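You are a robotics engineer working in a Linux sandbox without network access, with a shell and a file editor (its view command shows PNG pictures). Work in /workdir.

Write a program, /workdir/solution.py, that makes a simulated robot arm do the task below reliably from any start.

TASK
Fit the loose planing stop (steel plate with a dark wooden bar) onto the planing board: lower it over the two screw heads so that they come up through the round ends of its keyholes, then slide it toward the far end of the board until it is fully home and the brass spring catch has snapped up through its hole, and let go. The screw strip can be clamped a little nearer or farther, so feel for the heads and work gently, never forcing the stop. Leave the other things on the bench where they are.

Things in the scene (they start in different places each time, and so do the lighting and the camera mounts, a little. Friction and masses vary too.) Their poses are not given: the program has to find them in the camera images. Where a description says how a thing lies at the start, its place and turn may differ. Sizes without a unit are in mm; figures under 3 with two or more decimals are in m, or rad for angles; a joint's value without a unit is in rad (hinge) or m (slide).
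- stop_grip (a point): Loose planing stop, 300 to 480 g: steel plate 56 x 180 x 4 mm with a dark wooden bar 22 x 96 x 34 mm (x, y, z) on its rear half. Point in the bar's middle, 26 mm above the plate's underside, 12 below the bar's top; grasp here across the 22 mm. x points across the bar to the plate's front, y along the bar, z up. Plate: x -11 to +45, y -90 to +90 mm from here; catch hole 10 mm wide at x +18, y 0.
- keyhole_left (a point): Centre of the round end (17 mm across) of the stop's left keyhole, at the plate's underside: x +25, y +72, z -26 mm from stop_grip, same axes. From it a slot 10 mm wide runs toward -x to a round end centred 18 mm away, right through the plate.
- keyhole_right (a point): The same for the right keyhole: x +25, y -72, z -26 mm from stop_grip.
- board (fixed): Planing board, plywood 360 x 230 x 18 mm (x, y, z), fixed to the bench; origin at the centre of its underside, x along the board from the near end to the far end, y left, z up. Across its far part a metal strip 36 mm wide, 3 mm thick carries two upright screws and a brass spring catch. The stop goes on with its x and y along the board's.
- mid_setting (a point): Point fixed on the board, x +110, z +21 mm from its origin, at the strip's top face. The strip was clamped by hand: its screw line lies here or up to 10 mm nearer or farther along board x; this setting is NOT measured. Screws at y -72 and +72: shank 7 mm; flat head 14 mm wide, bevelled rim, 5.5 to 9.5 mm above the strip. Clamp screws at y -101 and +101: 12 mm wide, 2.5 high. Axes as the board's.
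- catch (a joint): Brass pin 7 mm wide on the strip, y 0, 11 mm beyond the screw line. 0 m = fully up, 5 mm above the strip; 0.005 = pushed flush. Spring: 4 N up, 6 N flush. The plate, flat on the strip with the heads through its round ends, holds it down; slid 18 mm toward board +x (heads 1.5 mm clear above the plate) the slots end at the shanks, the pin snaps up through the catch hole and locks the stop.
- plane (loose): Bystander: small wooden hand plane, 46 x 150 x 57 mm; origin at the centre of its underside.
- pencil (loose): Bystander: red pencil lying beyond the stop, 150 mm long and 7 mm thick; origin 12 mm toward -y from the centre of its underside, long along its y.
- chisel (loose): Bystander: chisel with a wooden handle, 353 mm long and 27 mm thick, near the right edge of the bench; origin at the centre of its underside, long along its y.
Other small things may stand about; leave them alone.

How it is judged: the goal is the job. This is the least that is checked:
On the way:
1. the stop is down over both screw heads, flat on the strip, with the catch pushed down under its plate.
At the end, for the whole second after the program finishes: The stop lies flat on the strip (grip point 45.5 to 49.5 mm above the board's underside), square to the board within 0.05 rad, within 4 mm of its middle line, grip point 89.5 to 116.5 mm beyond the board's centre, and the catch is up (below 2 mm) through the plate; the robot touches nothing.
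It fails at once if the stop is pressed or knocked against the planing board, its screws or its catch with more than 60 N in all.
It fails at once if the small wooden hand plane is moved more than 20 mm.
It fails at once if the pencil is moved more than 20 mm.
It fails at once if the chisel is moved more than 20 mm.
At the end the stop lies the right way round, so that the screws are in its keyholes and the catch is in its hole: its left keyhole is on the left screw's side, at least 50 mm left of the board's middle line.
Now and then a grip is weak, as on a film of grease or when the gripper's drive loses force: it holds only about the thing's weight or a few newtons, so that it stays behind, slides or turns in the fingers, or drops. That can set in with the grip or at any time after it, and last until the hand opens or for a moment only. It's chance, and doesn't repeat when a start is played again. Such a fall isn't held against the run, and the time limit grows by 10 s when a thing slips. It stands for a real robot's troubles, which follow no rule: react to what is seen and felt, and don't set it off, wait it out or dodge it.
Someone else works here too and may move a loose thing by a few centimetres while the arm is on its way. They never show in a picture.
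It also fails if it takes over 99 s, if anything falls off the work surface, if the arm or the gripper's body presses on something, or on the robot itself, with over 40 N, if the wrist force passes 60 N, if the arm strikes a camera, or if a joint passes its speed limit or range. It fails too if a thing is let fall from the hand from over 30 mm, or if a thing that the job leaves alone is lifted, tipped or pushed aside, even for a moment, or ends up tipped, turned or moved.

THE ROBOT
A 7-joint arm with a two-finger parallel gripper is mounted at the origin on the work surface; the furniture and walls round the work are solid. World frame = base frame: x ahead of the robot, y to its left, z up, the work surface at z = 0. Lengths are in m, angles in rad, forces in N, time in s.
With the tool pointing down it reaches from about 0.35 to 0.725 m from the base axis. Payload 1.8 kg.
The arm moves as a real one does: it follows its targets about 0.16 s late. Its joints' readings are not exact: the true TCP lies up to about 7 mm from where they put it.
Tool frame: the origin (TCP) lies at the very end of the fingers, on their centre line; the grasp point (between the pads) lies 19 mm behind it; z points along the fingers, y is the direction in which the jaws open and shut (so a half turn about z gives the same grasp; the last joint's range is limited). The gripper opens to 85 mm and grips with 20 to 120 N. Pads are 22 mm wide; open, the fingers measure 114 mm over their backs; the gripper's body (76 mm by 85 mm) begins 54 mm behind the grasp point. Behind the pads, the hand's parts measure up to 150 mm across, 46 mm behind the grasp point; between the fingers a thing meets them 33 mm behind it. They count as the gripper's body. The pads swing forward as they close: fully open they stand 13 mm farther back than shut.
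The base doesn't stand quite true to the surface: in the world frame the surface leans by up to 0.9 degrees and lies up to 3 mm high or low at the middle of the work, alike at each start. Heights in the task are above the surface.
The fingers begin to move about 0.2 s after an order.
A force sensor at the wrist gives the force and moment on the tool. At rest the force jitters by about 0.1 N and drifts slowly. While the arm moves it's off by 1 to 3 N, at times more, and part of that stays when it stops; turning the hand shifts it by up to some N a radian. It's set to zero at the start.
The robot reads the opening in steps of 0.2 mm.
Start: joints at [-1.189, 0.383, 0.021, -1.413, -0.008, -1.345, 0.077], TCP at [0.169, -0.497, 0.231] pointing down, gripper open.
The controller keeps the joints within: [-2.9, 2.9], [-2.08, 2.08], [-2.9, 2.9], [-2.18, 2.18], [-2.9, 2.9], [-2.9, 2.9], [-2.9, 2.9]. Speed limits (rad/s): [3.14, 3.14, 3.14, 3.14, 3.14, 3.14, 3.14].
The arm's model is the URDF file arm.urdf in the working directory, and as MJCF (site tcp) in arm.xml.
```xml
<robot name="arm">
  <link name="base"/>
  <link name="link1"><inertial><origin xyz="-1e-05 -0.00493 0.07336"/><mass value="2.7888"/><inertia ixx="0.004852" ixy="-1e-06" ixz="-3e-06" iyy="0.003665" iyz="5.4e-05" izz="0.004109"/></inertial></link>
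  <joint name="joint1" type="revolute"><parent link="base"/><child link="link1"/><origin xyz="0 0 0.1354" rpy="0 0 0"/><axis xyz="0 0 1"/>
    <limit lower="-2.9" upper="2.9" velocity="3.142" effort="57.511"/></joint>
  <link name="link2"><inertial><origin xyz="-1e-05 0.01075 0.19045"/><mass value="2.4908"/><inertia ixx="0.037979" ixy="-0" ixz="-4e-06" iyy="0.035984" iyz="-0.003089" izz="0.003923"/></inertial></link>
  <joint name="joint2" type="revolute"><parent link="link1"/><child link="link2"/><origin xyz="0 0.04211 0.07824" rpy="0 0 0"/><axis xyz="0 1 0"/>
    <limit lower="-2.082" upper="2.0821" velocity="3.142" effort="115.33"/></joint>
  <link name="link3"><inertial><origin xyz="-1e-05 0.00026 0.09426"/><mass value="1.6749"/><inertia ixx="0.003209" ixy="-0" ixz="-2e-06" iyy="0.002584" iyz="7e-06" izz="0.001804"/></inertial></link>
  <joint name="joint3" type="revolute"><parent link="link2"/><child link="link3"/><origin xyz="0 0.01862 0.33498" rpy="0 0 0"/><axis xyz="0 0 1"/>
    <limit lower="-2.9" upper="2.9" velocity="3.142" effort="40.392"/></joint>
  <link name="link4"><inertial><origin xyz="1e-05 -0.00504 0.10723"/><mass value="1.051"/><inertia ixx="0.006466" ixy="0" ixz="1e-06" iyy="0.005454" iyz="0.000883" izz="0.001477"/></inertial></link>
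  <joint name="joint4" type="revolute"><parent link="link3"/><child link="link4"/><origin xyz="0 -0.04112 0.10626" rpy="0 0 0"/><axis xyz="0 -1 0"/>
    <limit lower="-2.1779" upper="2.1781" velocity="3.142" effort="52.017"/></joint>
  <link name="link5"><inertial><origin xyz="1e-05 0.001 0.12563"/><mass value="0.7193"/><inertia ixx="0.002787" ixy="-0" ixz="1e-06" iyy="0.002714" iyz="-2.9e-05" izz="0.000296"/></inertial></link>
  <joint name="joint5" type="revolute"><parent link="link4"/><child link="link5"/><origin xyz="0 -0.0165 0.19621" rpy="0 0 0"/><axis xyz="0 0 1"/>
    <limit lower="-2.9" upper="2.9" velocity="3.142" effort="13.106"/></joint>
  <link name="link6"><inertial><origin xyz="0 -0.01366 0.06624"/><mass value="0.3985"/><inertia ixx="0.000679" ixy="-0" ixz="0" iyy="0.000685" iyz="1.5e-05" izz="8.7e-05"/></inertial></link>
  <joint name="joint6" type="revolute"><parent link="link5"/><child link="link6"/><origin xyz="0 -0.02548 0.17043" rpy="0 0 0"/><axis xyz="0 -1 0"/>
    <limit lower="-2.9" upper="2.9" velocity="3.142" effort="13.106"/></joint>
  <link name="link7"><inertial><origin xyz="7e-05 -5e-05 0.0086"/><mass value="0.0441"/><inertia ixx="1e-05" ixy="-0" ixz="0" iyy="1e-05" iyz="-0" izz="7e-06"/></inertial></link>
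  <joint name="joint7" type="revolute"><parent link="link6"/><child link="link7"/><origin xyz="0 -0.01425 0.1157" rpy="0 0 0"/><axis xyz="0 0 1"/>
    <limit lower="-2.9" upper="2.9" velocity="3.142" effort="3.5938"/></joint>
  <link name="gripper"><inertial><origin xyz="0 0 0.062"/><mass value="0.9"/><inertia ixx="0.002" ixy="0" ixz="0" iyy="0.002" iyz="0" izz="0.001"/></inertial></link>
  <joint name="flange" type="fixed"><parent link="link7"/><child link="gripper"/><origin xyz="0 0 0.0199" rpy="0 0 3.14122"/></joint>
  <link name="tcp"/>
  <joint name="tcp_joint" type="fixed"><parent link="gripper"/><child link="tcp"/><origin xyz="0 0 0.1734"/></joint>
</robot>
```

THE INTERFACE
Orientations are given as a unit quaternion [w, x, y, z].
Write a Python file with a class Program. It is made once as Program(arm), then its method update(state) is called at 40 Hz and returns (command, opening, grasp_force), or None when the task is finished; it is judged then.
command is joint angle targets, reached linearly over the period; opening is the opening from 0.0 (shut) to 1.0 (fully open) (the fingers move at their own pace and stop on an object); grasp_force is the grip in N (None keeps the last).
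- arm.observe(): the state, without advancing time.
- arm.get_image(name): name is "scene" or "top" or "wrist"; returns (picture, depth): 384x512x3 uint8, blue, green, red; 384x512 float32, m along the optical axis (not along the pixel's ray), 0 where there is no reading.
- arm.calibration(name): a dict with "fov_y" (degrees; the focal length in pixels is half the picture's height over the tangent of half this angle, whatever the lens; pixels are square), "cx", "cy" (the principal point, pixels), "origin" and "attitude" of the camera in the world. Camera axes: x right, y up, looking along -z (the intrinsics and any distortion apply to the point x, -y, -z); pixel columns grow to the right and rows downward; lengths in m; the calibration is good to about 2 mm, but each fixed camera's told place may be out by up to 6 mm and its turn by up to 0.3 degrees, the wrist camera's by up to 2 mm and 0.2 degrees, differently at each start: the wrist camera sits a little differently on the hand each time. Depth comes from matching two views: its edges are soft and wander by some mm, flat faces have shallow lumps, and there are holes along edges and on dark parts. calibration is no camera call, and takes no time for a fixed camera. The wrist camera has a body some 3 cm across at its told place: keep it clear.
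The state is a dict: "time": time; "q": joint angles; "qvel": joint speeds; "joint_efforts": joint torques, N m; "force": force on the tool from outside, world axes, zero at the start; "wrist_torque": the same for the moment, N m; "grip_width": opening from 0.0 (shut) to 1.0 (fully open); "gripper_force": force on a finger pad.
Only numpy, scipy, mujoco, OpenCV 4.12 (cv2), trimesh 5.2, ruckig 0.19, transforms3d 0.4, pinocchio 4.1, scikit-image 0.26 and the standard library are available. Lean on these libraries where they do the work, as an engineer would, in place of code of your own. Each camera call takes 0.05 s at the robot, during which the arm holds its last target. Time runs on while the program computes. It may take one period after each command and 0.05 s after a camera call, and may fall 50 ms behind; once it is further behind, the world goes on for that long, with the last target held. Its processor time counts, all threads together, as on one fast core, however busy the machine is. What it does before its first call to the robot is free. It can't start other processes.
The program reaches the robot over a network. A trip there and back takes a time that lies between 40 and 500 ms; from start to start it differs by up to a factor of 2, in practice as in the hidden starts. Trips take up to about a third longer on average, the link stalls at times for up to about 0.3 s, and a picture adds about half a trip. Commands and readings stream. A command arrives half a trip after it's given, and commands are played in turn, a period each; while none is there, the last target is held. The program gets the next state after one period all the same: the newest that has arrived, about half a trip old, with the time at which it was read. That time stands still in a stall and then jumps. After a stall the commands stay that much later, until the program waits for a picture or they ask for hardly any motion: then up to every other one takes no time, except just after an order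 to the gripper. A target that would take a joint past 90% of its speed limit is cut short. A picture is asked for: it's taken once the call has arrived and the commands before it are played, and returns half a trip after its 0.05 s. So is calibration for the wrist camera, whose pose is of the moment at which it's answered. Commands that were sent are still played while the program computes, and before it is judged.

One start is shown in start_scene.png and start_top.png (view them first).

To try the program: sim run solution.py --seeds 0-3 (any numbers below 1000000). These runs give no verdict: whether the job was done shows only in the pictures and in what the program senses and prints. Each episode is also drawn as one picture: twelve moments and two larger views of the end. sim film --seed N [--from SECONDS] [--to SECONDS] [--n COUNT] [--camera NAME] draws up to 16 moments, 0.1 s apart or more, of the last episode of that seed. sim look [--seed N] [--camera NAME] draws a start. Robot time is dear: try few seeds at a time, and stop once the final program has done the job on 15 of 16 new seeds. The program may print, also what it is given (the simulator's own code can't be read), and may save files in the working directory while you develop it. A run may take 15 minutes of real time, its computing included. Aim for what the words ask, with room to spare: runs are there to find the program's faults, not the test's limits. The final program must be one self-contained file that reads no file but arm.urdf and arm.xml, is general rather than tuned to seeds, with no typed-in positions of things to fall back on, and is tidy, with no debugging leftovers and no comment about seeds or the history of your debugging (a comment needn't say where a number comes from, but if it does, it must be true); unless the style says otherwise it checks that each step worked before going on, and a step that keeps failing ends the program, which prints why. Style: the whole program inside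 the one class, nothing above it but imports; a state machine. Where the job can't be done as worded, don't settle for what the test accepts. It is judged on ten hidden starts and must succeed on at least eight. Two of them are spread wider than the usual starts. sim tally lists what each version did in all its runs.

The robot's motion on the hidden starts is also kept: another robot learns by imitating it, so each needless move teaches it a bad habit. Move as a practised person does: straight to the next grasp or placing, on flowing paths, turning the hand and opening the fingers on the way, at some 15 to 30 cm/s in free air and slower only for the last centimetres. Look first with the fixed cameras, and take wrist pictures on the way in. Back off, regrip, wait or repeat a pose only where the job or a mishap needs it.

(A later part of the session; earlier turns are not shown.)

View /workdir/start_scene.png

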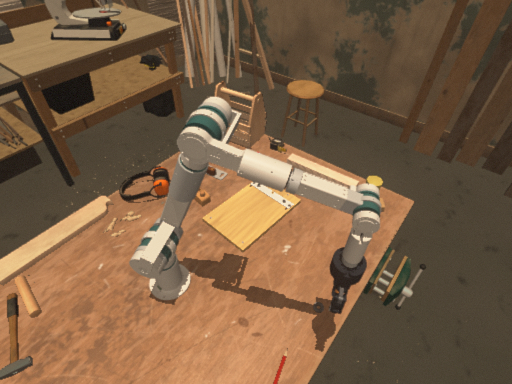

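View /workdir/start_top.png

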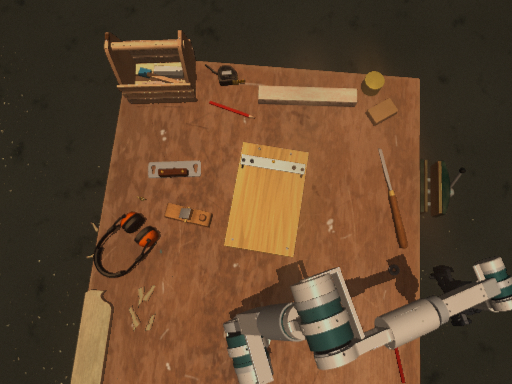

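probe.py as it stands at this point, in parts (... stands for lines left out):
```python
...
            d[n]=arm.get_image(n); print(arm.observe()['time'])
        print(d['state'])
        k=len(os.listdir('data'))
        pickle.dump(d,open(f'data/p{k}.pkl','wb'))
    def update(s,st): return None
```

```bash
cd /workdir; cat > solution.py <<'E'
from collections import Counter, deque
from types import SimpleNamespace

import cv2
import mujoco
import numpy as np
import ruckig
from scipy.interpolate import BPoly
from scipy.spatial.transform import Rotation


class Program:
    """Fits the planing stop over its two screws and slides it home.

    A state machine: each _state_* method is a generator that yields once per control
    period and returns the name of the next state.

        survey -> approach -> locate -> grasp -> carry -> align -> lower -> slide
               -> release -> verify -> done
        mishaps: search (stop lost), feel (it rests on the heads), back_off, set_down

    Poses are 4x4 matrices in the world frame unless named otherwise. The stop's frame has
    the axes of stop_grip and lies below it, in the plate's underside. The strip's frame has
    the board's axes and lies on the strip's top face, midway between the screws.
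    """

    DT = 0.025
    MAX_VISITS = 6              # of any one state

    # The parts, m
    PLATE_TOP = 0.004
    BAR_TOP = 0.038
    BAR_WIDTH = 0.022
    STRIP_TOP = 0.021           # above the bench
    HEAD_TOP = 0.0095           # above the strip
    ENTRY_X = -0.025            # stop on the strip: heads in the round ends
    HOME_X = -0.007             # stop on the strip: catch in the middle of its hole
    PLAY = 0.0015               # of the heads, the shanks and the catch in their holes

    # Handling
    OPEN = 0.7
    GRIP_FORCE = 40.0
    PRESS_FORCE = 11.0          # keeps the plate flat against the catch's spring
    GRASP_HEIGHT = 0.009        # TCP above the plate's underside
    LOOK_HEIGHT = 0.065         # TCP above its grasp pose for a picture
    HOVER_HEIGHT = 0.036        # plate above the strip for a picture
    HOVER_BACK = 0.055          # ... and short of the screws, so that the strip shows
    SPEED = 0.30
    LEAD = 0.0035               # most a target runs ahead of the hand where it may touch

    CELL = 0.004                # of the maps in which the parts are first found
    UP = np.array([0.0, 0.0, 1.0])

    def __init__(self, arm):
        self.arm = arm
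        self.model = mujoco.MjModel.from_xml_path("arm.xml")
        self.data = mujoco.MjData(self.model)
        self.stop_shape = self._stop_shape()
        self.strip_shape = self._strip_shape()

        self.history = deque(maxlen=60)
        self._sense(arm.observe())
        self.q = np.array(self.state["q"])
        self.target = self.hand.copy()
        self.opening = 1.0
        self.tare = np.zeros(3)

        self.lens = None        # the wrist camera's calibration
        self.mount = None       # the wrist camera in the tool frame
        self.stop = None        # where the stop was last known to be
        self.strip = None
        self.strip_measured = False
        self.held = None        # the stop in the tool frame
        self.clutter = None     # points of whatever stands on the bench
        self.why = ""
        self.steps = self._run()

    def update(self, state):
        self._sense(state)
        try:
            next(self.steps)
        except StopIteration:
            return None
        return self.q, self.opening, self.GRIP_FORCE

    def _run(self):
        visits = Counter()
        name = "survey"
        while name not in ("done", "failed"):
            visits[name] += 1
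            if visits[name] > self.MAX_VISITS:
                name = self._report("failed", f"step '{name}' keeps failing ({self.why})")
            else:
                name = yield from getattr(self, "_state_" + name)()

    def _report(self, next_state, why):
        self.why = why
        print(f"{self.state['time']:.1f} s: {why} -> {next_state}")
        return next_state

    # ------------------------------------------------------------------ states

    def _state_survey(self):
        """Find the stop and the strip roughly, with the top camera."""
        image, depth = self.arm.get_image("top")
        lens = self.arm.calibration("top")
        view = self._view(image, depth, lens, self._camera_pose(lens))
        self.lens = self.arm.calibration("wrist")
        self._sense(self.arm.observe())
        self.mount = np.linalg.inv(self.hand) @ self._camera_pose(self.lens)

        x, y, z = np.moveaxis(view.points, -1, 0)
        bench = view.points[view.valid & (x > 0.1) & (abs(z) < 0.03)][::7]
        level = self._robust_fit(np.c_[bench[:, :2], np.ones(len(bench))], bench[:, 2], 0.005)[0]
        z -= level[0] * x + level[1] * y + level[2]
        view.valid &= (z > -0.03) & (z < 0.10)
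        self.clutter = view.points[view.valid & (z > 0.03)]

        area, turns = (np.array([0.45, 0.0]), (0.45, 0.7)), np.arange(0, 2 * np.pi, np.pi / 45)
        stop, stop_score = self._match(view, self.stop_shape, *area, turns)
        strip, strip_score = self._match(view, self.strip_shape, *area, turns)
        if min(stop_score, strip_score) < 0.45:
            yield from self._wait(0.2)
            return self._report("survey", "the top camera does not show both stop and strip")
        strip[2, 3] = self.STRIP_TOP
        self.stop, self.strip = stop, strip
        return "approach"

    def _state_approach(self):
        """Bring the open hand to just above the stop."""
        self.opening = self.OPEN
        goal = self._raised(self._grasp_pose(), self.LOOK_HEIGHT)
        start, end = self.target[:3, 3], goal[:3, 3]
        via = []
        if np.linalg.norm(end - start) > 0.2:
            middle = (start + end) / 2
            middle[:2] *= max(1.0, 0.52 / np.linalg.norm(middle[:2]))     # round the base
            middle[2] = max(start[2], end[2] + 0.08)
            via = [middle, end + 0.09 * self.UP]
        yield from self._travel(goal, via)
        yield from self._settle(0.005)
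        return "locate"

    def _state_locate(self):
        """Measure the stop from close by; it may have been moved meanwhile."""
        view = self._wrist_view()
        stop = self._find_stop(view)
        if stop is None:
            return self._report("search", "the stop is not under the hand")
        self.stop = stop
        seen = view.points[view.valid & (view.points[..., 2] > 0.035)]
        self.clutter = np.vstack([self.clutter, seen[::10]])
        return "grasp"
        yield

    def _state_grasp(self):
        goal = self._grasp_pose()
        offset = np.linalg.inv(goal) @ self.target
        if np.linalg.norm(offset[:2, 3]) > 0.05 or offset[0, 0] < np.cos(0.5):
            return "approach"
        above = goal[:3, 3] + offset[2, 3] * goal[:3, 2]
        via = [above, above, (above + goal[:3, 3]) / 2]
        self.tare = self._mean_force()
        if not (yield from self._travel(goal, via, 0.12, self._bumped)):
            return self._report("search", "the fingers met something on the way down")

        self.opening = 0.0
        deadline = self.state["time"] + 2.0
        while self.state["gripper_force"] < self.GRIP_FORCE / 2 and self.state["time"] < deadline:
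            yield
        if not self._holding() or self.state["gripper_force"] < self.GRIP_FORCE / 2:
            return self._report("search", "no firm grip on the bar")
        self.held = np.linalg.inv(goal) @ self.stop
        return "lower" if self._threaded(self.stop) else "carry"

    def _state_carry(self):
        """Lift the stop and bring it to just short of the screws."""
        if self._near_strip(self.stop) and not (yield from self._lift_off()):
            return self._report("search", "the stop does not come free")
        goal = self._hover_pose()
        start, end = self.target[:3, 3], goal[:3, 3]
        height = max(end[2], start[2] + 0.03, self._clutter_height(start, end) + 0.03)
        first, last = np.r_[start[:2], height], np.r_[end[:2], height]
        via = [first, first, (first + last) / 2, last, last]
        self.tare = self._mean_force()
        arrived = yield from self._travel(goal, via, abort=self._mishap, turn=(0.04, 0.9))
        if not self._holding():
            return self._report("search", "the stop slipped out of the fingers")
        if not arrived:
            return self._report("back_off", "the stop met something on the way")
        return "align"

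    def _state_align(self):
        """Measure stop and strip in one picture, then put the keyholes over the heads."""
        yield from self._settle(0.001)
        view = self._wrist_view()
        if not self._holding():
            return self._report("search", "the stop slipped out of the fingers")
        stop = self._find_held_stop(view)
        if stop is None:
            return self._report("set_down", "the stop cannot be made out in the hand")
        self.held = np.linalg.inv(self.hand) @ stop
        if not self._well_held():
            return self._report("set_down", "the stop has shifted too far in the fingers")
        if not self._measure_strip(view):
            return self._report("back_off", "the strip cannot be made out")

        goal = self._tool_for(self.ENTRY_X, 0.0, self.HEAD_TOP + 0.003)
        corner = np.r_[goal[:2, 3], self.target[2, 3]]
        via = [corner, corner, (corner + goal[:3, 3]) / 2]
        self.tare = self._mean_force()
        arrived = yield from self._travel(goal, via, 0.12, self._mishap, turn=(0.0, 0.6))
        if arrived:
            yield from self._settle(0.001)
        if not self._holding():
            return self._report("search", "the stop slipped out of the fingers")
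        if self._bumped() or not arrived:
            return self._report("back_off", "the stop met something above the heads")
        self.tare = self._mean_force()
        return "lower"

    def _state_lower(self):
        """Sink the plate until it is stopped: by the strip or, too early, by a head."""
        goal = self._on_strip(self.target)
        deadline = self.state["time"] + 8.0
        while self.state["time"] < deadline:
            if not self._holding():
                return self._report("search", "the stop slipped out of the fingers")
            height, load = self._on_strip(self.hand)[2], self._load()
            if load[2] > 8.5 and self._still(2):
                if height < 0.002:
                    return "slide"
                return self._report("feel", f"the plate rests {height * 1e3:.1f} mm too high")
            if height < -0.007:
                break
            floor = max(height - self.LEAD, min(height, 0.0) - 0.002)
            goal[2] -= self._creep(goal[2] - floor)
            self._shift_to(goal)
            yield
        return self._report("search", "the plate gives way in the fingers")

    def _state_feel(self):
        """Rub the plate over the heads in a widening spiral until they enter the keyholes."""
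        start = self._on_strip(self.hand)
        if start[2] > self.HEAD_TOP + 0.002:
            return self._report("back_off", "the plate rests above the heads")
        goal = self._on_strip(self.target)
        angle = 0.0
        while angle < 5 * np.pi and self._holding():
            now = self._on_strip(self.hand)
            if now[2] < start[2] - 0.0015:
                self._shift_to(np.r_[now[:2], goal[2]])
                return "lower"
            if np.linalg.norm(self._load()[:2]) > 20.0:
                break
            radius = 0.001 + 0.0002 * angle
            angle += self.DT * 0.008 / radius
            goal[:2] = start[:2] + radius * np.array([np.cos(angle), np.sin(angle)])
            goal[2] += 0.3 * (now[2] - 0.002 - goal[2])
            self._shift_to(goal)
            yield
        return self._report("back_off", "the heads do not enter the keyholes")

    def _state_slide(self):
        """Keep the plate pressed flat and push it along until the slots end."""
        goal, start = self._on_strip(self.target), self._on_strip(self.hand)
        goal[1] = start[1]
        end = self.HOME_X + self.PLAY
        deadline = self.state["time"] + 10.0
        while self.state["time"] < deadline:
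            now, load = self._on_strip(self.hand), self._load()
            if not self._holding() or now[0] > end + 0.004:
                break
            at_end = now[0] > self.HOME_X - self.PLAY
            if -load[0] > (10.0 if at_end else 20.0) and self._still(0, 0.3 if at_end else 0.8):
                break
            limit = min(now[0] + 0.006, max(now[0], end) + 0.003)
            goal[0] += self._creep(limit - goal[0])
            goal[1] += self.DT * 0.0001 * np.sign(load[1]) * max(abs(load[1]) - 3.0, 0.0)
            goal[2] += self.DT * 0.0001 * (load[2] - self.PRESS_FORCE)
            goal[2] = max(goal[2], now[2] - self.LEAD)
            self._shift_to(goal)
            yield
        return "release"

    def _state_release(self):
        """Ease off, open the fingers and rise clear."""
        self.stop = self.hand @ self.held
        self.opening = self.OPEN
        yield from self._travel(self.hand.copy())
        yield from self._await_open()
        yield from self._travel(self._raised(self.target, self.LOOK_HEIGHT))
        yield from self._settle(0.003)
        return "verify"

    def _state_verify(self):
        """See that the stop lies home and that the catch stands in its hole."""
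        view = self._wrist_view()
        stop = self._fit(view, self.stop_shape, self.stop)
        if stop is None:
            return self._report("locate", "the stop is not where it was let go")
        self.stop = stop
        if self._threaded(stop) and self._catch_is_up(view, stop):
            return self._report("done", "the stop is home and the catch is up")
        return self._report("grasp", "the stop is not locked")
        yield

    def _state_search(self):
        """Open the hand and look down from higher up on the place where the stop was lost."""
        self.opening = self.OPEN
        if self._holding():
            yield from self._travel(self.hand.copy())
            yield from self._await_open()
        for height in (0.13, 0.25):
            goal = self._pose(np.r_[self.stop[:2, 3], height], self._yaw(self.target))
            goal = goal @ np.diag([1.0, -1.0, -1.0, 1.0])
            yield from self._travel(goal, [np.r_[self.target[:2, 3], height]])
            yield from self._settle(0.003)
            stop = self._find_stop(self._wrist_view())
            if stop is not None:
                self.stop = stop
                return "grasp"
        return self._report("survey", "the wrist camera does not show the stop")

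    def _state_back_off(self):
        """Take the stop back to where it and the strip can be measured afresh."""
        if not self._holding() or not (yield from self._lift_off()):
            return self._report("search", "the stop did not come up with the hand")
        goal = self._hover_pose()
        corner = np.r_[self.target[:2, 3], max(goal[2, 3], self.target[2, 3]) + 0.01]
        yield from self._travel(goal, [corner, corner], 0.15, self._lost)
        return "align"

    def _state_set_down(self):
        """Lay a badly held stop on the board, short of the strip, to take it afresh."""
        goal = self._on_strip(self.target)
        self.tare = self._mean_force()
        while self._holding() and self._load()[2] < 5.0:
            height = self._on_strip(self.hand)[2]
            if height < -0.03:
                return self._report("failed", "no board felt under the stop")
            goal[2] -= self._creep(goal[2] - height + 1.5 * self.LEAD)
            self._shift_to(goal)
            yield
        return "search"

    # ------------------------------------------------------------------ poses for the job

    def _grasp_pose(self):
        """Of the two grasps across the bar, the one that suits the wrist here and at the board."""
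        options = []
        for side in (1.0, -1.0):
            grip = self._pose([0, 0, self.GRASP_HEIGHT], side * np.pi / 2) @ np.diag([1, -1, -1, 1])
            here, there = self._wrist_turn(self.stop @ grip), self._wrist_turn(self.strip @ grip)
            excess = max(abs(here) - 2.7, 0.0) + max(abs(there) - 2.7, 0.0)
            cost = abs(here - self._wrist_turn(self.target)) + abs(there - here) + 100 * excess
            options.append((cost, self.stop @ grip))
        return min(options, key=lambda option: option[0])[1]

    def _hover_pose(self):
        """Short of the screws and a little to the camera's side, to see the strip's end."""
        side = np.sign((np.linalg.inv(self.held) @ self.mount)[1, 3])
        return self._tool_for(self.ENTRY_X - self.HOVER_BACK, 0.010 * side, self.HOVER_HEIGHT)

    def _tool_for(self, x, y, z):
        """The tool pose that holds the stop square to the strip at this place in its frame."""
        return self.strip @ self._pose([x, y, z]) @ np.linalg.inv(self.held)

    def _on_strip(self, tool):
        """Where a tool pose puts the held stop, in the strip's frame."""
        return (np.linalg.inv(self.strip) @ tool @ self.held)[:3, 3]

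    def _threaded(self, stop):
        """Whether both screws stand in the keyholes."""
        pose = np.linalg.inv(self.strip) @ stop
        x, y, z = pose[:3, 3]
        return (self.strip_measured and self.ENTRY_X - 0.005 < x < self.HOME_X + 0.005
                and abs(y) + 0.072 * abs(self._yaw(pose)) < 0.006
                and z + 0.072 * abs(pose[2, 1]) < 0.007)

    def _near_strip(self, stop):
        x, y, _ = (np.linalg.inv(self.strip) @ stop)[:3, 3]
        return abs(x) < 0.07 and abs(y) < 0.17

    def _well_held(self):
        """Whether the pads still have a good hold near the middle of the bar."""
        tool = np.linalg.inv(self.held)
        return (abs(tool[1, 3]) < 0.015 and tool[2, 3] < self.GRASP_HEIGHT + 0.010
                and -tool[2, 2] > np.cos(0.12))

    def _clutter_height(self, start, end):
        """Top of the highest thing under the stop's way, its own bar apart."""
        way = end[:2] - start[:2]
        points = self.clutter[:, :2] - start[:2]
        along = np.clip(points @ way / max(way @ way, 1e-6), 0, 1)
        near = np.linalg.norm(points - along[:, None] * way, axis=1) < 0.12
        own = np.all(abs(self._transform(np.linalg.inv(self.stop), self.clutter)[:, :2])
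                     < (0.03, 0.07), axis=1)
        heights = np.sort(self.clutter[near & ~own, 2])
        return heights[-5] if len(heights) > 10 else 0.0

    # ------------------------------------------------------------------ touch

    def _sense(self, state):
        self.state = state
        self.hand = self._forward(state["q"])
        if not self.history or state["time"] > self.history[-1][0]:
            self.history.append((state["time"], self.hand[:3, 3], np.array(state["force"])))

    def _mean_force(self):
        return np.mean([force for _, _, force in list(self.history)[-4:]], axis=0)

    def _load(self):
        """The force on the hand since it was last tared, in the strip's axes."""
        return self.strip[:3, :3].T @ (self._mean_force() - self.tare)

    def _still(self, axis, span=0.2):
        """Whether the hand has stood still along one of the strip's axes."""
        time, place, _ = self.history[-1]
        earlier = [then for at, then, _ in self.history if at <= time - span]
        return bool(earlier) and abs((place - earlier[-1]) @ self.strip[:3, axis]) < 0.0003

    def _holding(self):
        return abs(self.state["grip_width"] * 0.085 - self.BAR_WIDTH) < 0.005

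    def _lost(self):
        """Whether the fingers are empty; keeps track of the stop as long as they are not."""
        if self._holding():
            self.stop = self.hand @ self.held
        return not self._holding()

    def _bumped(self):
        return np.linalg.norm(self._load()) > 18.0

    def _mishap(self):
        return self._lost() or self._bumped()

    # ------------------------------------------------------------------ motion

    def _travel(self, goal, via=(), speed=SPEED, abort=None, turn=(0.0, 1.0)):
        """Move along a Bezier curve, turning the hand over the share `turn` of its length.

        Brakes and returns False if abort() comes true.
        """
        start = self.target.copy()
        controls = np.array([start[:3, 3], *via, goal[:3, 3]])
        curve = BPoly(controls[:, None, :], [0, 1])
        knots = np.linspace(0, 1, 400)
        arc = np.r_[0, np.cumsum(np.linalg.norm(np.diff(curve(knots), axis=0), axis=1) + 1e-9)]

        # The turn about the vertical goes the way that the last joint's range allows.
        spin = (self._wrist_turn(goal) - self._wrist_turn(start)
                + np.arctan2(goal[1, 3], goal[0, 3]) - np.arctan2(start[1, 3], start[0, 3]))
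        spun = Rotation.from_rotvec(spin * self.UP).as_matrix() @ start[:3, :3]
        lean = Rotation.from_matrix(spun.T @ goal[:3, :3]).as_rotvec()
        length = max(arc[-1], 0.25 * (abs(spin) + np.linalg.norm(lean)))

        timer, plan, step = ruckig.Ruckig(1, self.DT), ruckig.InputParameter(1), ruckig.OutputParameter(1)
        plan.current_position, plan.target_position = [0.0], [length]
        plan.max_velocity, plan.max_acceleration, plan.max_jerk = [speed], [0.7], [4.0]
        aborted, result = False, ruckig.Result.Working
        while result == ruckig.Result.Working:
            if abort and not aborted and abort():
                aborted = True
                plan.control_interface = ruckig.ControlInterface.Velocity
                plan.max_acceleration, plan.max_jerk = [1.5], [15.0]
            result = timer.update(plan, step)
            step.pass_to_input(plan)
            share = np.clip(step.new_position[0] / length, 0, 1)
            turned = np.clip((share - turn[0]) / (turn[1] - turn[0]), 0, 1)
            turned = turned * turned * (3 - 2 * turned)
            pose = np.eye(4)
            pose[:3, :3] = (Rotation.from_rotvec(turned * spin * self.UP).as_matrix() @ start[:3, :3]
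                            @ Rotation.from_rotvec(turned * lean).as_matrix())
            pose[:3, 3] = curve(np.interp(share * arc[-1], arc, knots))
            self._command(pose)
            yield
        return not aborted

    def _lift_off(self):
        """Raise the stop clear of the heads, slowly, as it may be caught under one."""
        goal, now = self._on_strip(self.target), self._on_strip(self.hand)
        goal[:2] = now[:2]
        clear = max(now[2] + 0.003, self.HEAD_TOP + 0.002)
        deadline = self.state["time"] + 5.0
        while now[2] < clear:
            if self._lost() or self._load()[2] < -18.0 or self.state["time"] > deadline:
                return False
            goal[2] += self._creep(now[2] + self.LEAD - goal[2])
            self._shift_to(goal)
            yield
            now = self._on_strip(self.hand)
        return True

    def _creep(self, slack):
        """One period's advance toward a limit `slack` ahead.

        The readings come too late to stop on a force, so near contact the target is kept
        within a few mm of the measured hand; the arm's give then bounds the force.
        """
        return self.DT * np.clip(8.0 * slack, 0.0, 0.014)

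    def _shift_to(self, place):
        """Move the target, unturned, to hold the stop at this place in the strip's frame."""
        pose = self.target.copy()
        pose[:3, 3] += self.strip[:3, :3] @ (place - self._on_strip(pose))
        self._command(pose)

    def _settle(self, tolerance):
        yield from self._wait(0.25)
        deadline = self.state["time"] + 1.5
        while (np.linalg.norm(self.hand[:3, 3] - self.target[:3, 3]) > tolerance
               and self.state["time"] < deadline):
            yield

    def _await_open(self):
        deadline = self.state["time"] + 2.0
        while self._holding() and self.state["time"] < deadline:
            yield

    def _wait(self, seconds):
        for _ in range(round(seconds / self.DT)):
            yield

    def _command(self, pose):
        """Inverse kinematics from the last joint target; the spare joint keeps the elbow up."""
        q, jacobian = self.q.copy(), np.zeros((6, 7))
        for _ in range(3):
            now = self._forward(q)
            mujoco.mj_comPos(self.model, self.data)
            mujoco.mj_jacSite(self.model, self.data, jacobian[:3], jacobian[3:], 0)
            error = np.r_[pose[:3, 3] - now[:3, 3],
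                          Rotation.from_matrix(pose[:3, :3] @ now[:3, :3].T).as_rotvec()]
            inverse = jacobian.T @ np.linalg.inv(jacobian @ jacobian.T + 1e-5 * np.eye(6))
            posture = np.zeros(7)
            posture[2] = -0.01 * q[2]
            q += posture + inverse @ (error - jacobian @ posture)
        q = np.clip(q, self.q - 2.4 * self.DT, self.q + 2.4 * self.DT)
        self.q = np.clip(q, self.model.jnt_range[:, 0] + 0.02, self.model.jnt_range[:, 1] - 0.02)
        self.target = pose

    def _forward(self, q):
        self.data.qpos[:] = q
        mujoco.mj_kinematics(self.model, self.data)
        pose = np.eye(4)
        pose[:3, :3], pose[:3, 3] = self.data.site_xmat[0].reshape(3, 3), self.data.site_xpos[0]
        return pose

    # ------------------------------------------------------------------ sight

    def _wrist_view(self):
        image, depth = self.arm.get_image("wrist")
        self._sense(self.arm.observe())
        view = self._view(image, depth, self.lens, self.hand @ self.mount)
        view.reach = (view.points - self.hand[:3, 3]) @ self.hand[:3, 2]     # beyond the fingertips
        if not self._holding():
            view.valid = self._beyond(view, 0.0)
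        return view

    @staticmethod
    def _beyond(view, reach):
        """The pixels that lie farther out than `reach`, less a margin for the soft edges."""
        near = (view.valid & (view.reach < reach)).astype(np.uint8)
        return view.valid & (cv2.dilate(near, np.ones((9, 9), np.uint8)) == 0)

    def _view(self, image, depth, lens, camera):
        """A picture as world points and as blue over red, which tells steel from wood even in shadow."""
        focal = depth.shape[0] / 2 / np.tan(np.radians(lens["fov_y"]) / 2)
        centre = np.array([lens["cx"], lens["cy"]])
        depth = cv2.medianBlur(depth, 3)
        rows, columns = np.indices(depth.shape)
        rays = np.dstack([(columns - centre[0]) / focal, (rows - centre[1]) / focal, np.ones(depth.shape)])
        colour = image.astype(np.float32)
        return SimpleNamespace(camera=camera, focal=focal, centre=centre, depth=depth, valid=depth > 0,
                               points=self._transform(camera, rays * depth[..., None]),
                               grey=colour[..., 0] / (colour[..., 2] + 8.0))

    def _find_stop(self, view):
        """The lying stop, wherever and however turned it is in a wrist picture."""
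        half = 0.12 + self.hand[2, 3]
        guess, score = self._match(view, self.stop_shape, self.hand[:2, 3], (half, half),
                                   np.arange(0, 2 * np.pi, np.pi / 45))
        if score < 0.25:
            return None
        return self._fit(view, self.stop_shape, self._rest_on_steel(view, guess))

    def _find_held_stop(self, view):
        """The stop in the fingers, where it may have slid or turned."""
        expected = self.hand @ self.held
        stop = self._fit(view, self.stop_shape, expected)
        if stop is None:
            stop = self._fit(view, self.stop_shape, self._rest_on_steel(view, expected), 0.016)
        return stop

    def _measure_strip(self, view):
        view.valid = self._beyond(view, 0.03)
        turns = self._yaw(self.strip) + np.linspace(-0.08, 0.08, 9)
        guess, _ = self._match(view, self.strip_shape, self.strip[:2, 3], (0.03, 0.03), turns)
        local = self._transform(np.linalg.inv(guess), view.points[view.valid])
        board = local[(abs(local[:, 0]) < 0.06) & (abs(local[:, 1]) < 0.1), 2]
        if len(board) < 500:
            return False
        strip = self._fit(view, self.strip_shape, self._raised(guess, np.median(board) + 0.002), 0.012)
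        if strip is not None:
            self.strip, self.strip_measured = strip, True
        return strip is not None

    def _catch_is_up(self, view, stop):
        """Whether the catch hole is filled with brass up to the plate's top."""
        local = self._transform(np.linalg.inv(stop), view.points[view.valid])
        grey = view.grey[view.valid]
        radius = np.hypot(local[:, 0] - 0.018, local[:, 1])
        around = (radius > 0.007) & (radius < 0.014) & (local[:, 0] > 0.018)
        if around.sum() < 10:
            return False
        brass = (radius < 0.005) & (grey < np.median(grey[around]) - 0.2)
        return brass.sum() >= 10 and np.median(local[brass, 2]) > np.median(local[around, 2]) - 0.0015

    def _steel(self, view):
        """+1 on steel, -1 on wood, which fills most of any picture."""
        return np.clip((view.grey - np.median(view.grey[view.valid]) - 0.18) / 0.06, -1, 1)

    def _match(self, view, shape, centre, half, turns):
        """The level pose that best fits plan maps of steel and of height, and its score (up to 1)."""
        margin = shape.steel.shape[0] // 2
        size = 2 * (np.round(np.array(half) / self.CELL).astype(int) + margin) + 1
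        corner = centre - (size // 2) * self.CELL
        points = view.points[view.valid]
        cells = np.round((points[:, :2] - corner) / self.CELL).astype(int)
        inside = np.all((cells >= 0) & (cells < size), axis=1)
        index = np.ravel_multi_index(cells[inside].T, size)

        def plan(values):
            total = np.bincount(index, values[inside], size.prod()).reshape(size)
            return cv2.GaussianBlur(total.astype(np.float32), (3, 3), 0.6)

        count = np.maximum(plan(np.ones(len(points))), 0.05)
        steel = plan(self._steel(view)[view.valid]) / count
        height = plan(np.clip(points[:, 2] - np.median(points[:, 2]), -0.02, 0.06)) / count
        best = (-np.inf, None)
        for turn in turns:
            warp = cv2.getRotationMatrix2D((margin, margin), np.degrees(turn), 1.0)
            scores = [cv2.matchTemplate(seen, cv2.warpAffine(pattern, warp, pattern.shape), cv2.TM_CCORR)
                      for seen, pattern in ((steel, shape.steel), (height, shape.height))]
            score = 0.7 * scores[0] + 0.3 * np.clip(scores[1], -1, 1)
            peak = np.unravel_index(score.argmax(), score.shape)
            if score[peak] > best[0]:
                best = (score[peak], self._pose([*(corner + (np.array(peak) + margin) * self.CELL), 0], turn))
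        return best[1], best[0]

    def _rest_on_steel(self, view, guess):
        """A guess at the stop, raised and tilted onto the steel seen within its outline."""
        steel = view.valid & (self._steel(view) > 0)
        x, y, z = self._transform(np.linalg.inv(guess), view.points[steel]).T
        front = (x > 0.022) & (x < 0.042) & (abs(y) < 0.086)
        ends = (x > -0.008) & (x < 0.042) & (abs(y) > 0.055) & (abs(y) < 0.086)
        on = front | ends
        if on.sum() < 100:
            return guess
        rise, *slope = self._robust_fit(np.c_[np.ones(on.sum()), x[on], y[on]],
                                        z[on] - self.PLATE_TOP, 0.002)[0]
        return guess @ self._twist([0, 0, rise], [np.arctan(slope[1]), -np.arctan(slope[0]), 0])

    def _fit(self, view, shape, pose, span=0.008):
        """Refine a pose: height and tilt from depth, place and turn from the steel's outline.

        Returns None unless enough of the part is seen and agrees with the model.
        """
        for span in (span, span, 0.005, 0.003, 0.002, 0.002):
            points, valid = self._probe(view, pose, shape.faces)
            gap = points[:, 2] - shape.faces[:, 2]
            valid &= abs(gap) < 0.010
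            if valid.sum() < 40:
                return None
            x, y = points[valid, :2].T
            (rise, roll, pitch), flat = self._robust_fit(np.c_[np.ones(len(x)), y, -x], gap[valid], 0.001)
            pose = pose @ self._twist([0, 0, rise], [roll, pitch, 0])

            places, normals, shifts = self._edges(view, shape, pose, span)
            if len(shifts) < 25:
                return None
            lever = places[:, 0] * normals[:, 1] - places[:, 1] * normals[:, 0]
            (dx, dy, turn), sharp = self._robust_fit(np.c_[normals[:, :2], lever], shifts,
                                                     max(0.0006, span / 5))
            pose = pose @ self._twist([dx, dy, 0], [0, 0, turn])
        support = (normals[sharp, :2] ** 2).sum(axis=0)
        return pose if flat.mean() > 0.6 and sharp.mean() > 0.6 and support.min() > 4 else None

    def _edges(self, view, shape, pose, span):
        """How far outward of the model's outline the picture turns from steel to wood."""
        places, normals = shape.edges[:, :3].copy(), np.c_[shape.edges[:, 3:5], np.zeros(len(shape.edges))]
        points, valid = self._probe(view, pose, places - 0.002 * normals)
        valid &= abs(points[:, 2] - places[:, 2]) < 0.008
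        eye = (np.linalg.inv(pose) @ view.camera)[:3, 3]
        wall_shows = np.sum((eye - places) * normals, axis=1) > 0
        places[wall_shows, 2] = shape.edges[wall_shows, 5]

        pitch = 0.00025
        offsets = np.arange(-span - 0.001, span + 0.001 + pitch / 2, pitch)
        pixels = self._project(view, pose, places[:, None] + offsets[:, None] * normals[:, None])
        profile = cv2.remap(view.grey, pixels.astype(np.float32), None, cv2.INTER_LINEAR,
                            borderMode=cv2.BORDER_REPLICATE)
        profile = cv2.GaussianBlur(profile, (7, 1), 1.5)
        drop = profile[:, :-8] - profile[:, 8:]
        peak = drop.max(axis=1)
        valid &= (peak > 0.14) & (drop.argmax(axis=1) > 0) & (drop.argmax(axis=1) < drop.shape[1] - 1)
        offsets = offsets[4:-4]
        close = abs(offsets - offsets[drop.argmax(axis=1)][:, None]) < 0.0015
        weight = (np.maximum(drop - 0.6 * peak[:, None], 0) * close)[valid]
        return places[valid], normals[valid], weight @ offsets / weight.sum(axis=1)

    def _probe(self, view, pose, places):
        """The points measured, in a part's frame, where the picture should show these places."""
        pixels = np.round(self._project(view, pose, places)).astype(int)
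        inside = np.clip(pixels, 2, np.array(view.depth.shape[::-1]) - 3)
        columns, rows = inside.T
        valid = np.all(pixels == inside, axis=1) & view.valid[rows, columns]
        return self._transform(np.linalg.inv(pose), view.points[rows, columns]), valid

    def _project(self, view, pose, places):
        local = self._transform(np.linalg.inv(view.camera) @ pose, places)
        return view.centre + view.focal * local[..., :2] / local[..., 2:]

    # ------------------------------------------------------------------ models of the parts
    # steel, height: plan patterns for _match. faces: points on level faces.
    # edges: x, y, z of the steel's rim, its outward normal, z of the foot of its wall.

    def _stop_shape(self):
        def keyholes(x, y, margin):
            return ((np.hypot(x - 0.025, abs(y) - 0.072) < 0.0085 + margin)
                    | (np.hypot(x - np.clip(x, 0.007, 0.025), abs(y) - 0.072) < 0.005 + margin))

        def plate(x, y, margin):
            return (abs(x - 0.017) < 0.028 + margin) & (abs(y) < 0.090 + margin)

        def bar(x, y, margin):
            return (abs(x) < 0.011 + margin) & (abs(y) < 0.048 + margin)

        x, y = np.mgrid[-28:29, -28:29] * self.CELL
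        steel = plate(x, y, 0) & ~bar(x, y, 0) & ~keyholes(x, y, 0)
        patterns = dict(steel=self._contrast(steel, plate(x, y, 0.010) & ~steel) / 2,
                        height=self._contrast(bar(x, y, -0.002), steel) / 0.03)

        x, y = np.mgrid[-0.012:0.046:0.003, -0.09:0.09:0.003]
        steel = (plate(x, y, -0.004) & ~bar(x, y, 0.010) & ~keyholes(x, y, 0.004)
                 & (np.hypot(x - 0.018, y) > 0.009))
        faces = np.c_[x[steel], y[steel], np.full(steel.sum(), self.PLATE_TOP)]

        rims = [self._line((0.045, -0.082), (0.045, 0.082))]
        for side in (1, -1):
            ahead = slice(None, None, side)
            rims += [self._line(*[(0.038, side * 0.09), (-0.004, side * 0.09)][ahead]),
                     self._line(*[(-0.011, side * 0.082), (-0.011, side * 0.056)][ahead]),
                     self._line((0.007, side * 0.072 + 0.005), (0.016, side * 0.072 + 0.005)),
                     self._line((0.016, side * 0.072 - 0.005), (0.007, side * 0.072 - 0.005)),
                     self._hole((0.025, side * 0.072), 0.0085, -2.2, 2.2),
                     self._hole((0.007, side * 0.072), 0.005, 1.7, 4.6)]
        rims = np.vstack(rims)
        edges = np.insert(rims, (2, 4), (self.PLATE_TOP, 0.0), axis=1)
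        return SimpleNamespace(faces=faces, edges=edges, **patterns)

    def _strip_shape(self):
        half = 0.110            # of the strip's length
        x, y = np.mgrid[-32:33, -32:33] * self.CELL
        steel = (abs(x) < 0.018) & (abs(y) < half)
        around = (abs(x) < 0.034) & (abs(y) < half + 0.014) & ~steel
        board = (x < -0.08) & (abs(y) < 0.05)
        patterns = dict(steel=self._contrast(steel, around) / 2,
                        height=self._contrast(board, (x > 0.09) & (abs(y) < 0.05)) / 0.018)

        x, y = np.mgrid[-0.13:0.055:0.004, -0.108:0.109:0.004]
        steel = ((abs(x) < 0.014) & (abs(y) < 0.058) & (np.hypot(x - 0.011, y) > 0.009))
        board = abs(x) > 0.024
        faces = np.c_[x[steel | board], y[steel | board], np.where(steel, 0.0, -0.003)[steel | board]]

        rims = np.vstack([self._line((0.018, -0.094), (0.018, 0.094)),
                          self._line((-0.018, 0.094), (-0.018, -0.094)),
                          self._line((0.016, half), (-0.016, half)),
                          self._line((-0.016, -half), (0.016, -half))])
        catch = self._hole((0.011, 0.0), 0.0035, 0.0, 6.0)
        edges = np.vstack([np.insert(rims, (2, 4), (0.0, -0.003), axis=1),
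                           np.insert(catch, (2, 4), (0.0, 0.005), axis=1)])
        return SimpleNamespace(faces=faces, edges=edges, **patterns)

    @staticmethod
    def _contrast(plus, minus):
        return (plus / plus.sum() - minus / minus.sum()).astype(np.float32)

    @staticmethod
    def _line(start, end):
        """Rim points and normals; the steel lies to the left on the way from start to end."""
        way = np.subtract(end, start)
        length = np.linalg.norm(way)
        points = np.linspace(start, end, int(length / 0.002) + 1)
        return np.c_[points, np.tile([way[1], -way[0]], (len(points), 1)) / length]

    @staticmethod
    def _hole(centre, radius, first, last):
        angles = np.linspace(first, last, int((last - first) * radius / 0.0015) + 1)
        spokes = np.c_[np.cos(angles), np.sin(angles)]
        return np.c_[centre + radius * spokes, -spokes]

    # ------------------------------------------------------------------ geometry

    @staticmethod
    def _robust_fit(design, values, scale):
        """Least squares that discounts outliers; returns the solution and the inliers."""
        weights = np.ones(len(values))
        for width in scale * np.array([6, 4, 2, 1.5, 1, 1, 1, 1]):
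            weighted = design.T * weights
            solution = np.linalg.solve(weighted @ design + 1e-6 * np.eye(design.shape[1]), weighted @ values)
            misfit = values - design @ solution
            weights = 1 / (1 + (misfit / width) ** 2) ** 2
        return solution, abs(misfit) < 1.5 * scale

    def _camera_pose(self, lens):
        """With z along the line of sight and y down the picture."""
        turn = Rotation.from_quat(lens["attitude"], scalar_first=True).as_rotvec()
        return self._twist(lens["origin"], turn) @ np.diag([1.0, -1.0, -1.0, 1.0])

    def _wrist_turn(self, tool):
        """The hand's heading against its bearing from the base: about what the last joint must turn."""
        turn = self._yaw(tool) - np.arctan2(tool[1, 3], tool[0, 3])
        return (turn + np.pi) % (2 * np.pi) - np.pi

    def _pose(self, place, yaw=0.0):
        return self._twist(place, yaw * self.UP)

    def _raised(self, pose, height):
        return self._pose(height * self.UP) @ pose

    @staticmethod
    def _twist(place, rotation_vector):
        pose = np.eye(4)
        pose[:3, :3], pose[:3, 3] = Rotation.from_rotvec(rotation_vector).as_matrix(), place
        return pose

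    @staticmethod
    def _yaw(pose):
        return np.arctan2(pose[1, 0], pose[0, 0])

    @staticmethod
    def _transform(pose, points):
        return points @ pose[:3, :3].T + pose[:3, 3]
E
cat > off.py <<'E'
from lib import *
import time
from solution import Program
class Arm:
    def __init__(s,top,cal,wcal,q): s.top=top;s.cal=cal;s.wcal=wcal;s.q=q;s.w=1.
    def observe(s): return dict(time=0,q=s.q,force=np.zeros(3),grip_width=s.w,gripper_force=0)
    def get_image(s,n): return s.top if n=='top' else s.wr
    def calibration(s,n): return s.cal if n=='top' else s.wcal
def sh(T): return 'None' if T is None else f'{(T[:3,3]*1e3).round(2)} {Rot.from_matrix(T[:3,:3]).as_euler("xyz").round(4)}'
def draw(P,view,im,items,S=2):
    o=cv2.resize(im,None,fx=S,fy=S,interpolation=cv2.INTER_CUBIC)
    for shape,T in items:
        if T is None: continue
        pl,n,s=P._edges(view,shape,T,.002)
        for p in P._project(view,T,shape.edges[:,:3]): cv2.circle(o,tuple(((p+.5)*S-.5).round().astype(int)),0,(255,0,0),-1)
        for p,e in zip(P._project(view,T,pl+n*s[:,None]),s): cv2.circle(o,tuple(((p+.5)*S-.5).round().astype(int)),1,(0,200,0) if abs(e)<.0006 else (0,0,255),-1)
        if shape is P.strip_shape:
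            a=np.linspace(0,6.28,30)
            for y in(-.072,.072):
                for p in P._project(view,T,np.c_[.007*np.cos(a),y+.007*np.sin(a),0*a+.008]): cv2.circle(o,tuple(((p+.5)*S-.5).round().astype(int)),0,(255,0,255),-1)
    return o
def resid(P,view,shape,T):
    pl,n,s=P._edges(view,shape,T,.002); out=[]
    for nm,k in (('+x',n[:,0]>.999),('-x',n[:,0]<-.999),('+y',(n[:,1]>.999)&(abs(pl[:,1])>.085)),('-y',(n[:,1]<-.999)&(abs(pl[:,1])>.085))):
        if k.sum(): out.append(f'{nm} {np.median(s[k])*1e3:.2f}({k.sum()})')
    return ' '.join(out)+f' rms {s.std()*1e3:.2f} n {len(s)}'
if __name__=='__main__':
  for k in range(3):
    d=pickle.load(open(f'data/p{k}.pkl','rb'))
    A=Arm(d['top'],d['top_cal'],d['wrist_cal'],d['state']['q']); P=Program(A)
    mm=P._match
    def m2(*a):
        r=mm(*a); print('  score',r[1]); return r
    P._match=m2
    t=time.process_time()
    try: next(P._state_survey())
    except StopIteration as e: print(e.value,sh(P.stop),sh(P.strip),time.process_time()-t)
  pics,log=pickle.load(open('data/q3.pkl','rb')); out=[]; strip0=P.strip.copy()
  for n in ['strip','stop120','stop70','grasped','over70','over52','back52','touch','onboard']:
    d=pics[n]; A.wr=(d['im'],d['z']); A.q=d['q']; held=n in('grasped','over70','over52','back52','touch'); A.w=.25 if held else .7
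    t=time.process_time(); v=P._wrist_view(); items=[]; print(n)
    if held:
        P.held=np.linalg.inv(P._pose([0,0,.011],-np.pi/2)@np.diag([1,-1,-1,1])); T=P._find_held_stop(v)
        if T is not None: print('   held',sh(np.linalg.inv(T)@P.hand),resid(P,v,P.stop_shape,T))
        items.append((P.stop_shape,T))
    elif n!='strip':
        T=P._find_stop(v); print('   stop',sh(T),resid(P,v,P.stop_shape,T)); items.append((P.stop_shape,T))
    valid=v.valid.copy()
    if n in('strip','over70','over52','back52','touch'):
        P.strip=strip0.copy(); ok=P._measure_strip(v); print('   strip',ok,sh(P.strip),resid(P,v,P.strip_shape,P.strip)); items.append((P.strip_shape,P.strip))
    print('   cpu',time.process_time()-t); v.valid=valid
    out.append(draw(P,v,d['im'],items)[:660,150:750])
  cv2.imwrite('pics/a.png',np.vstack([np.hstack(out[i:i+3]) for i in (0,3,6)]))
E
OMP_NUM_THREADS=1 python off.py
```

View /workdir/pics/a.png

```text
  score 0.77191633
  score 0.86139905
approach [498. 272.   0.] [ 0.      0.     -0.3491] [ 578. -132.   21.] [ 0.      0.     -0.2793] 1.6465738749999996
  score 0.7104322
  score 0.876803
approach [506. 348.   0.] [ 0.      0.     -0.2793] [574. -96.  21.] [0.     0.     0.2793] 1.1755688729999996
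  score 0.73912674
  score 0.8705885
approach [542. 360.   0.] [0.     0.     0.6283] [ 546. -200.   21.] [ 0.      0.     -0.2793] 1.2377755539999997
strip
  score 0.8782425
   strip True [ 544.28 -207.32   26.17] [-0.007   0.0024 -0.3095] +x 0.04(95) -x 0.03(96) +y -0.09(17) -y -0.11(17) rms 0.26 n 236
   cpu 0.20610652500000004
stop120
  score 0.79649293
   stop [543.21 358.57   4.48] [0.0016 0.0023 0.6013] +x 0.11(62) -x 0.63(25) +y 0.28(21) -y 0.66(21) rms 0.29 n 214
   cpu 0.17604317800000047
stop70
  score 0.7789135
   stop [542.91 358.39   4.57] [0.0014 0.0027 0.6022] +x 0.12(51) -x 0.42(22) +y 0.32(18) -y 0.42(21) rms 0.23 n 193
   cpu 0.17383500600000001
grasped
   held [ 1.6  -1.25 11.09] [-3.1396 -0.0036 -1.5635] +x 0.05(57) -x 0.29(15) -y 0.07(21) rms 0.13 n 137
   cpu 0.04227319600000001
over70
   held [ 2.34 -1.34 11.05] [-3.1376 -0.0041 -1.5711] +x -0.08(57) -x -0.01(14) -y 0.12(8) rms 0.36 n 93
  score 0.5025648
   strip False [ 546. -200.   21.] [ 0.      0.     -0.2793] -x 1.43(4) rms 0.05 n 4
   cpu 0.11332347700000067
over52
   held [ 2.27 -1.43 11.06] [-3.1362 -0.0024 -1.5702] +x -0.11(56) -x -0.05(14) -y 0.13(6) rms 0.35 n 91
  score 0.4244824
   strip False [ 546. -200.   21.] [ 0.      0.     -0.2793]  rms nan n 0
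   cpu 0.10271899600000012
back52
   held [ 1.8  -1.4  11.07] [-3.1383 -0.0029 -1.5647] -x 0.04(14) -y 0.13(17) rms 0.31 n 71
  score 0.44384584
   strip False [ 546. -200.   21.] [ 0.      0.     -0.2793]  rms nan n 0
   cpu 0.09425754200000025
touch
   held [ 1.38 -1.59 10.99] [ 3.1408  0.0036 -1.5583] +x -1.08(1) -x -0.05(14) -y 0.30(10) rms 0.26 n 45
  score 0.039450645
   strip False [ 546. -200.   21.] [ 0.      0.     -0.2793]  rms nan n 0
   cpu 0.0943093949999998
onboard
  score 0.7715046
   stop [ 417.34 -160.89   24.01] [-0.006   0.0028 -0.3131] +x -0.04(52) -x -0.03(22) +y -0.08(16) -y 0.02(21) rms 0.17 n 183
   cpu 0.20778166900000006
numpy/_core/_methods.py:222: RuntimeWarning: Degrees of freedom <= 0 for slice
  ret = _var(a, axis=axis, dtype=dtype, out=out, ddof=ddof,
numpy/_core/_methods.py:180: RuntimeWarning: invalid value encountered in divide
  arrmean = um.true_divide(arrmean, div, out=arrmean,
numpy/_core/_methods.py:214: RuntimeWarning: invalid value encountered in scalar divide
  ret = ret.dtype.type(ret / rcount)
```

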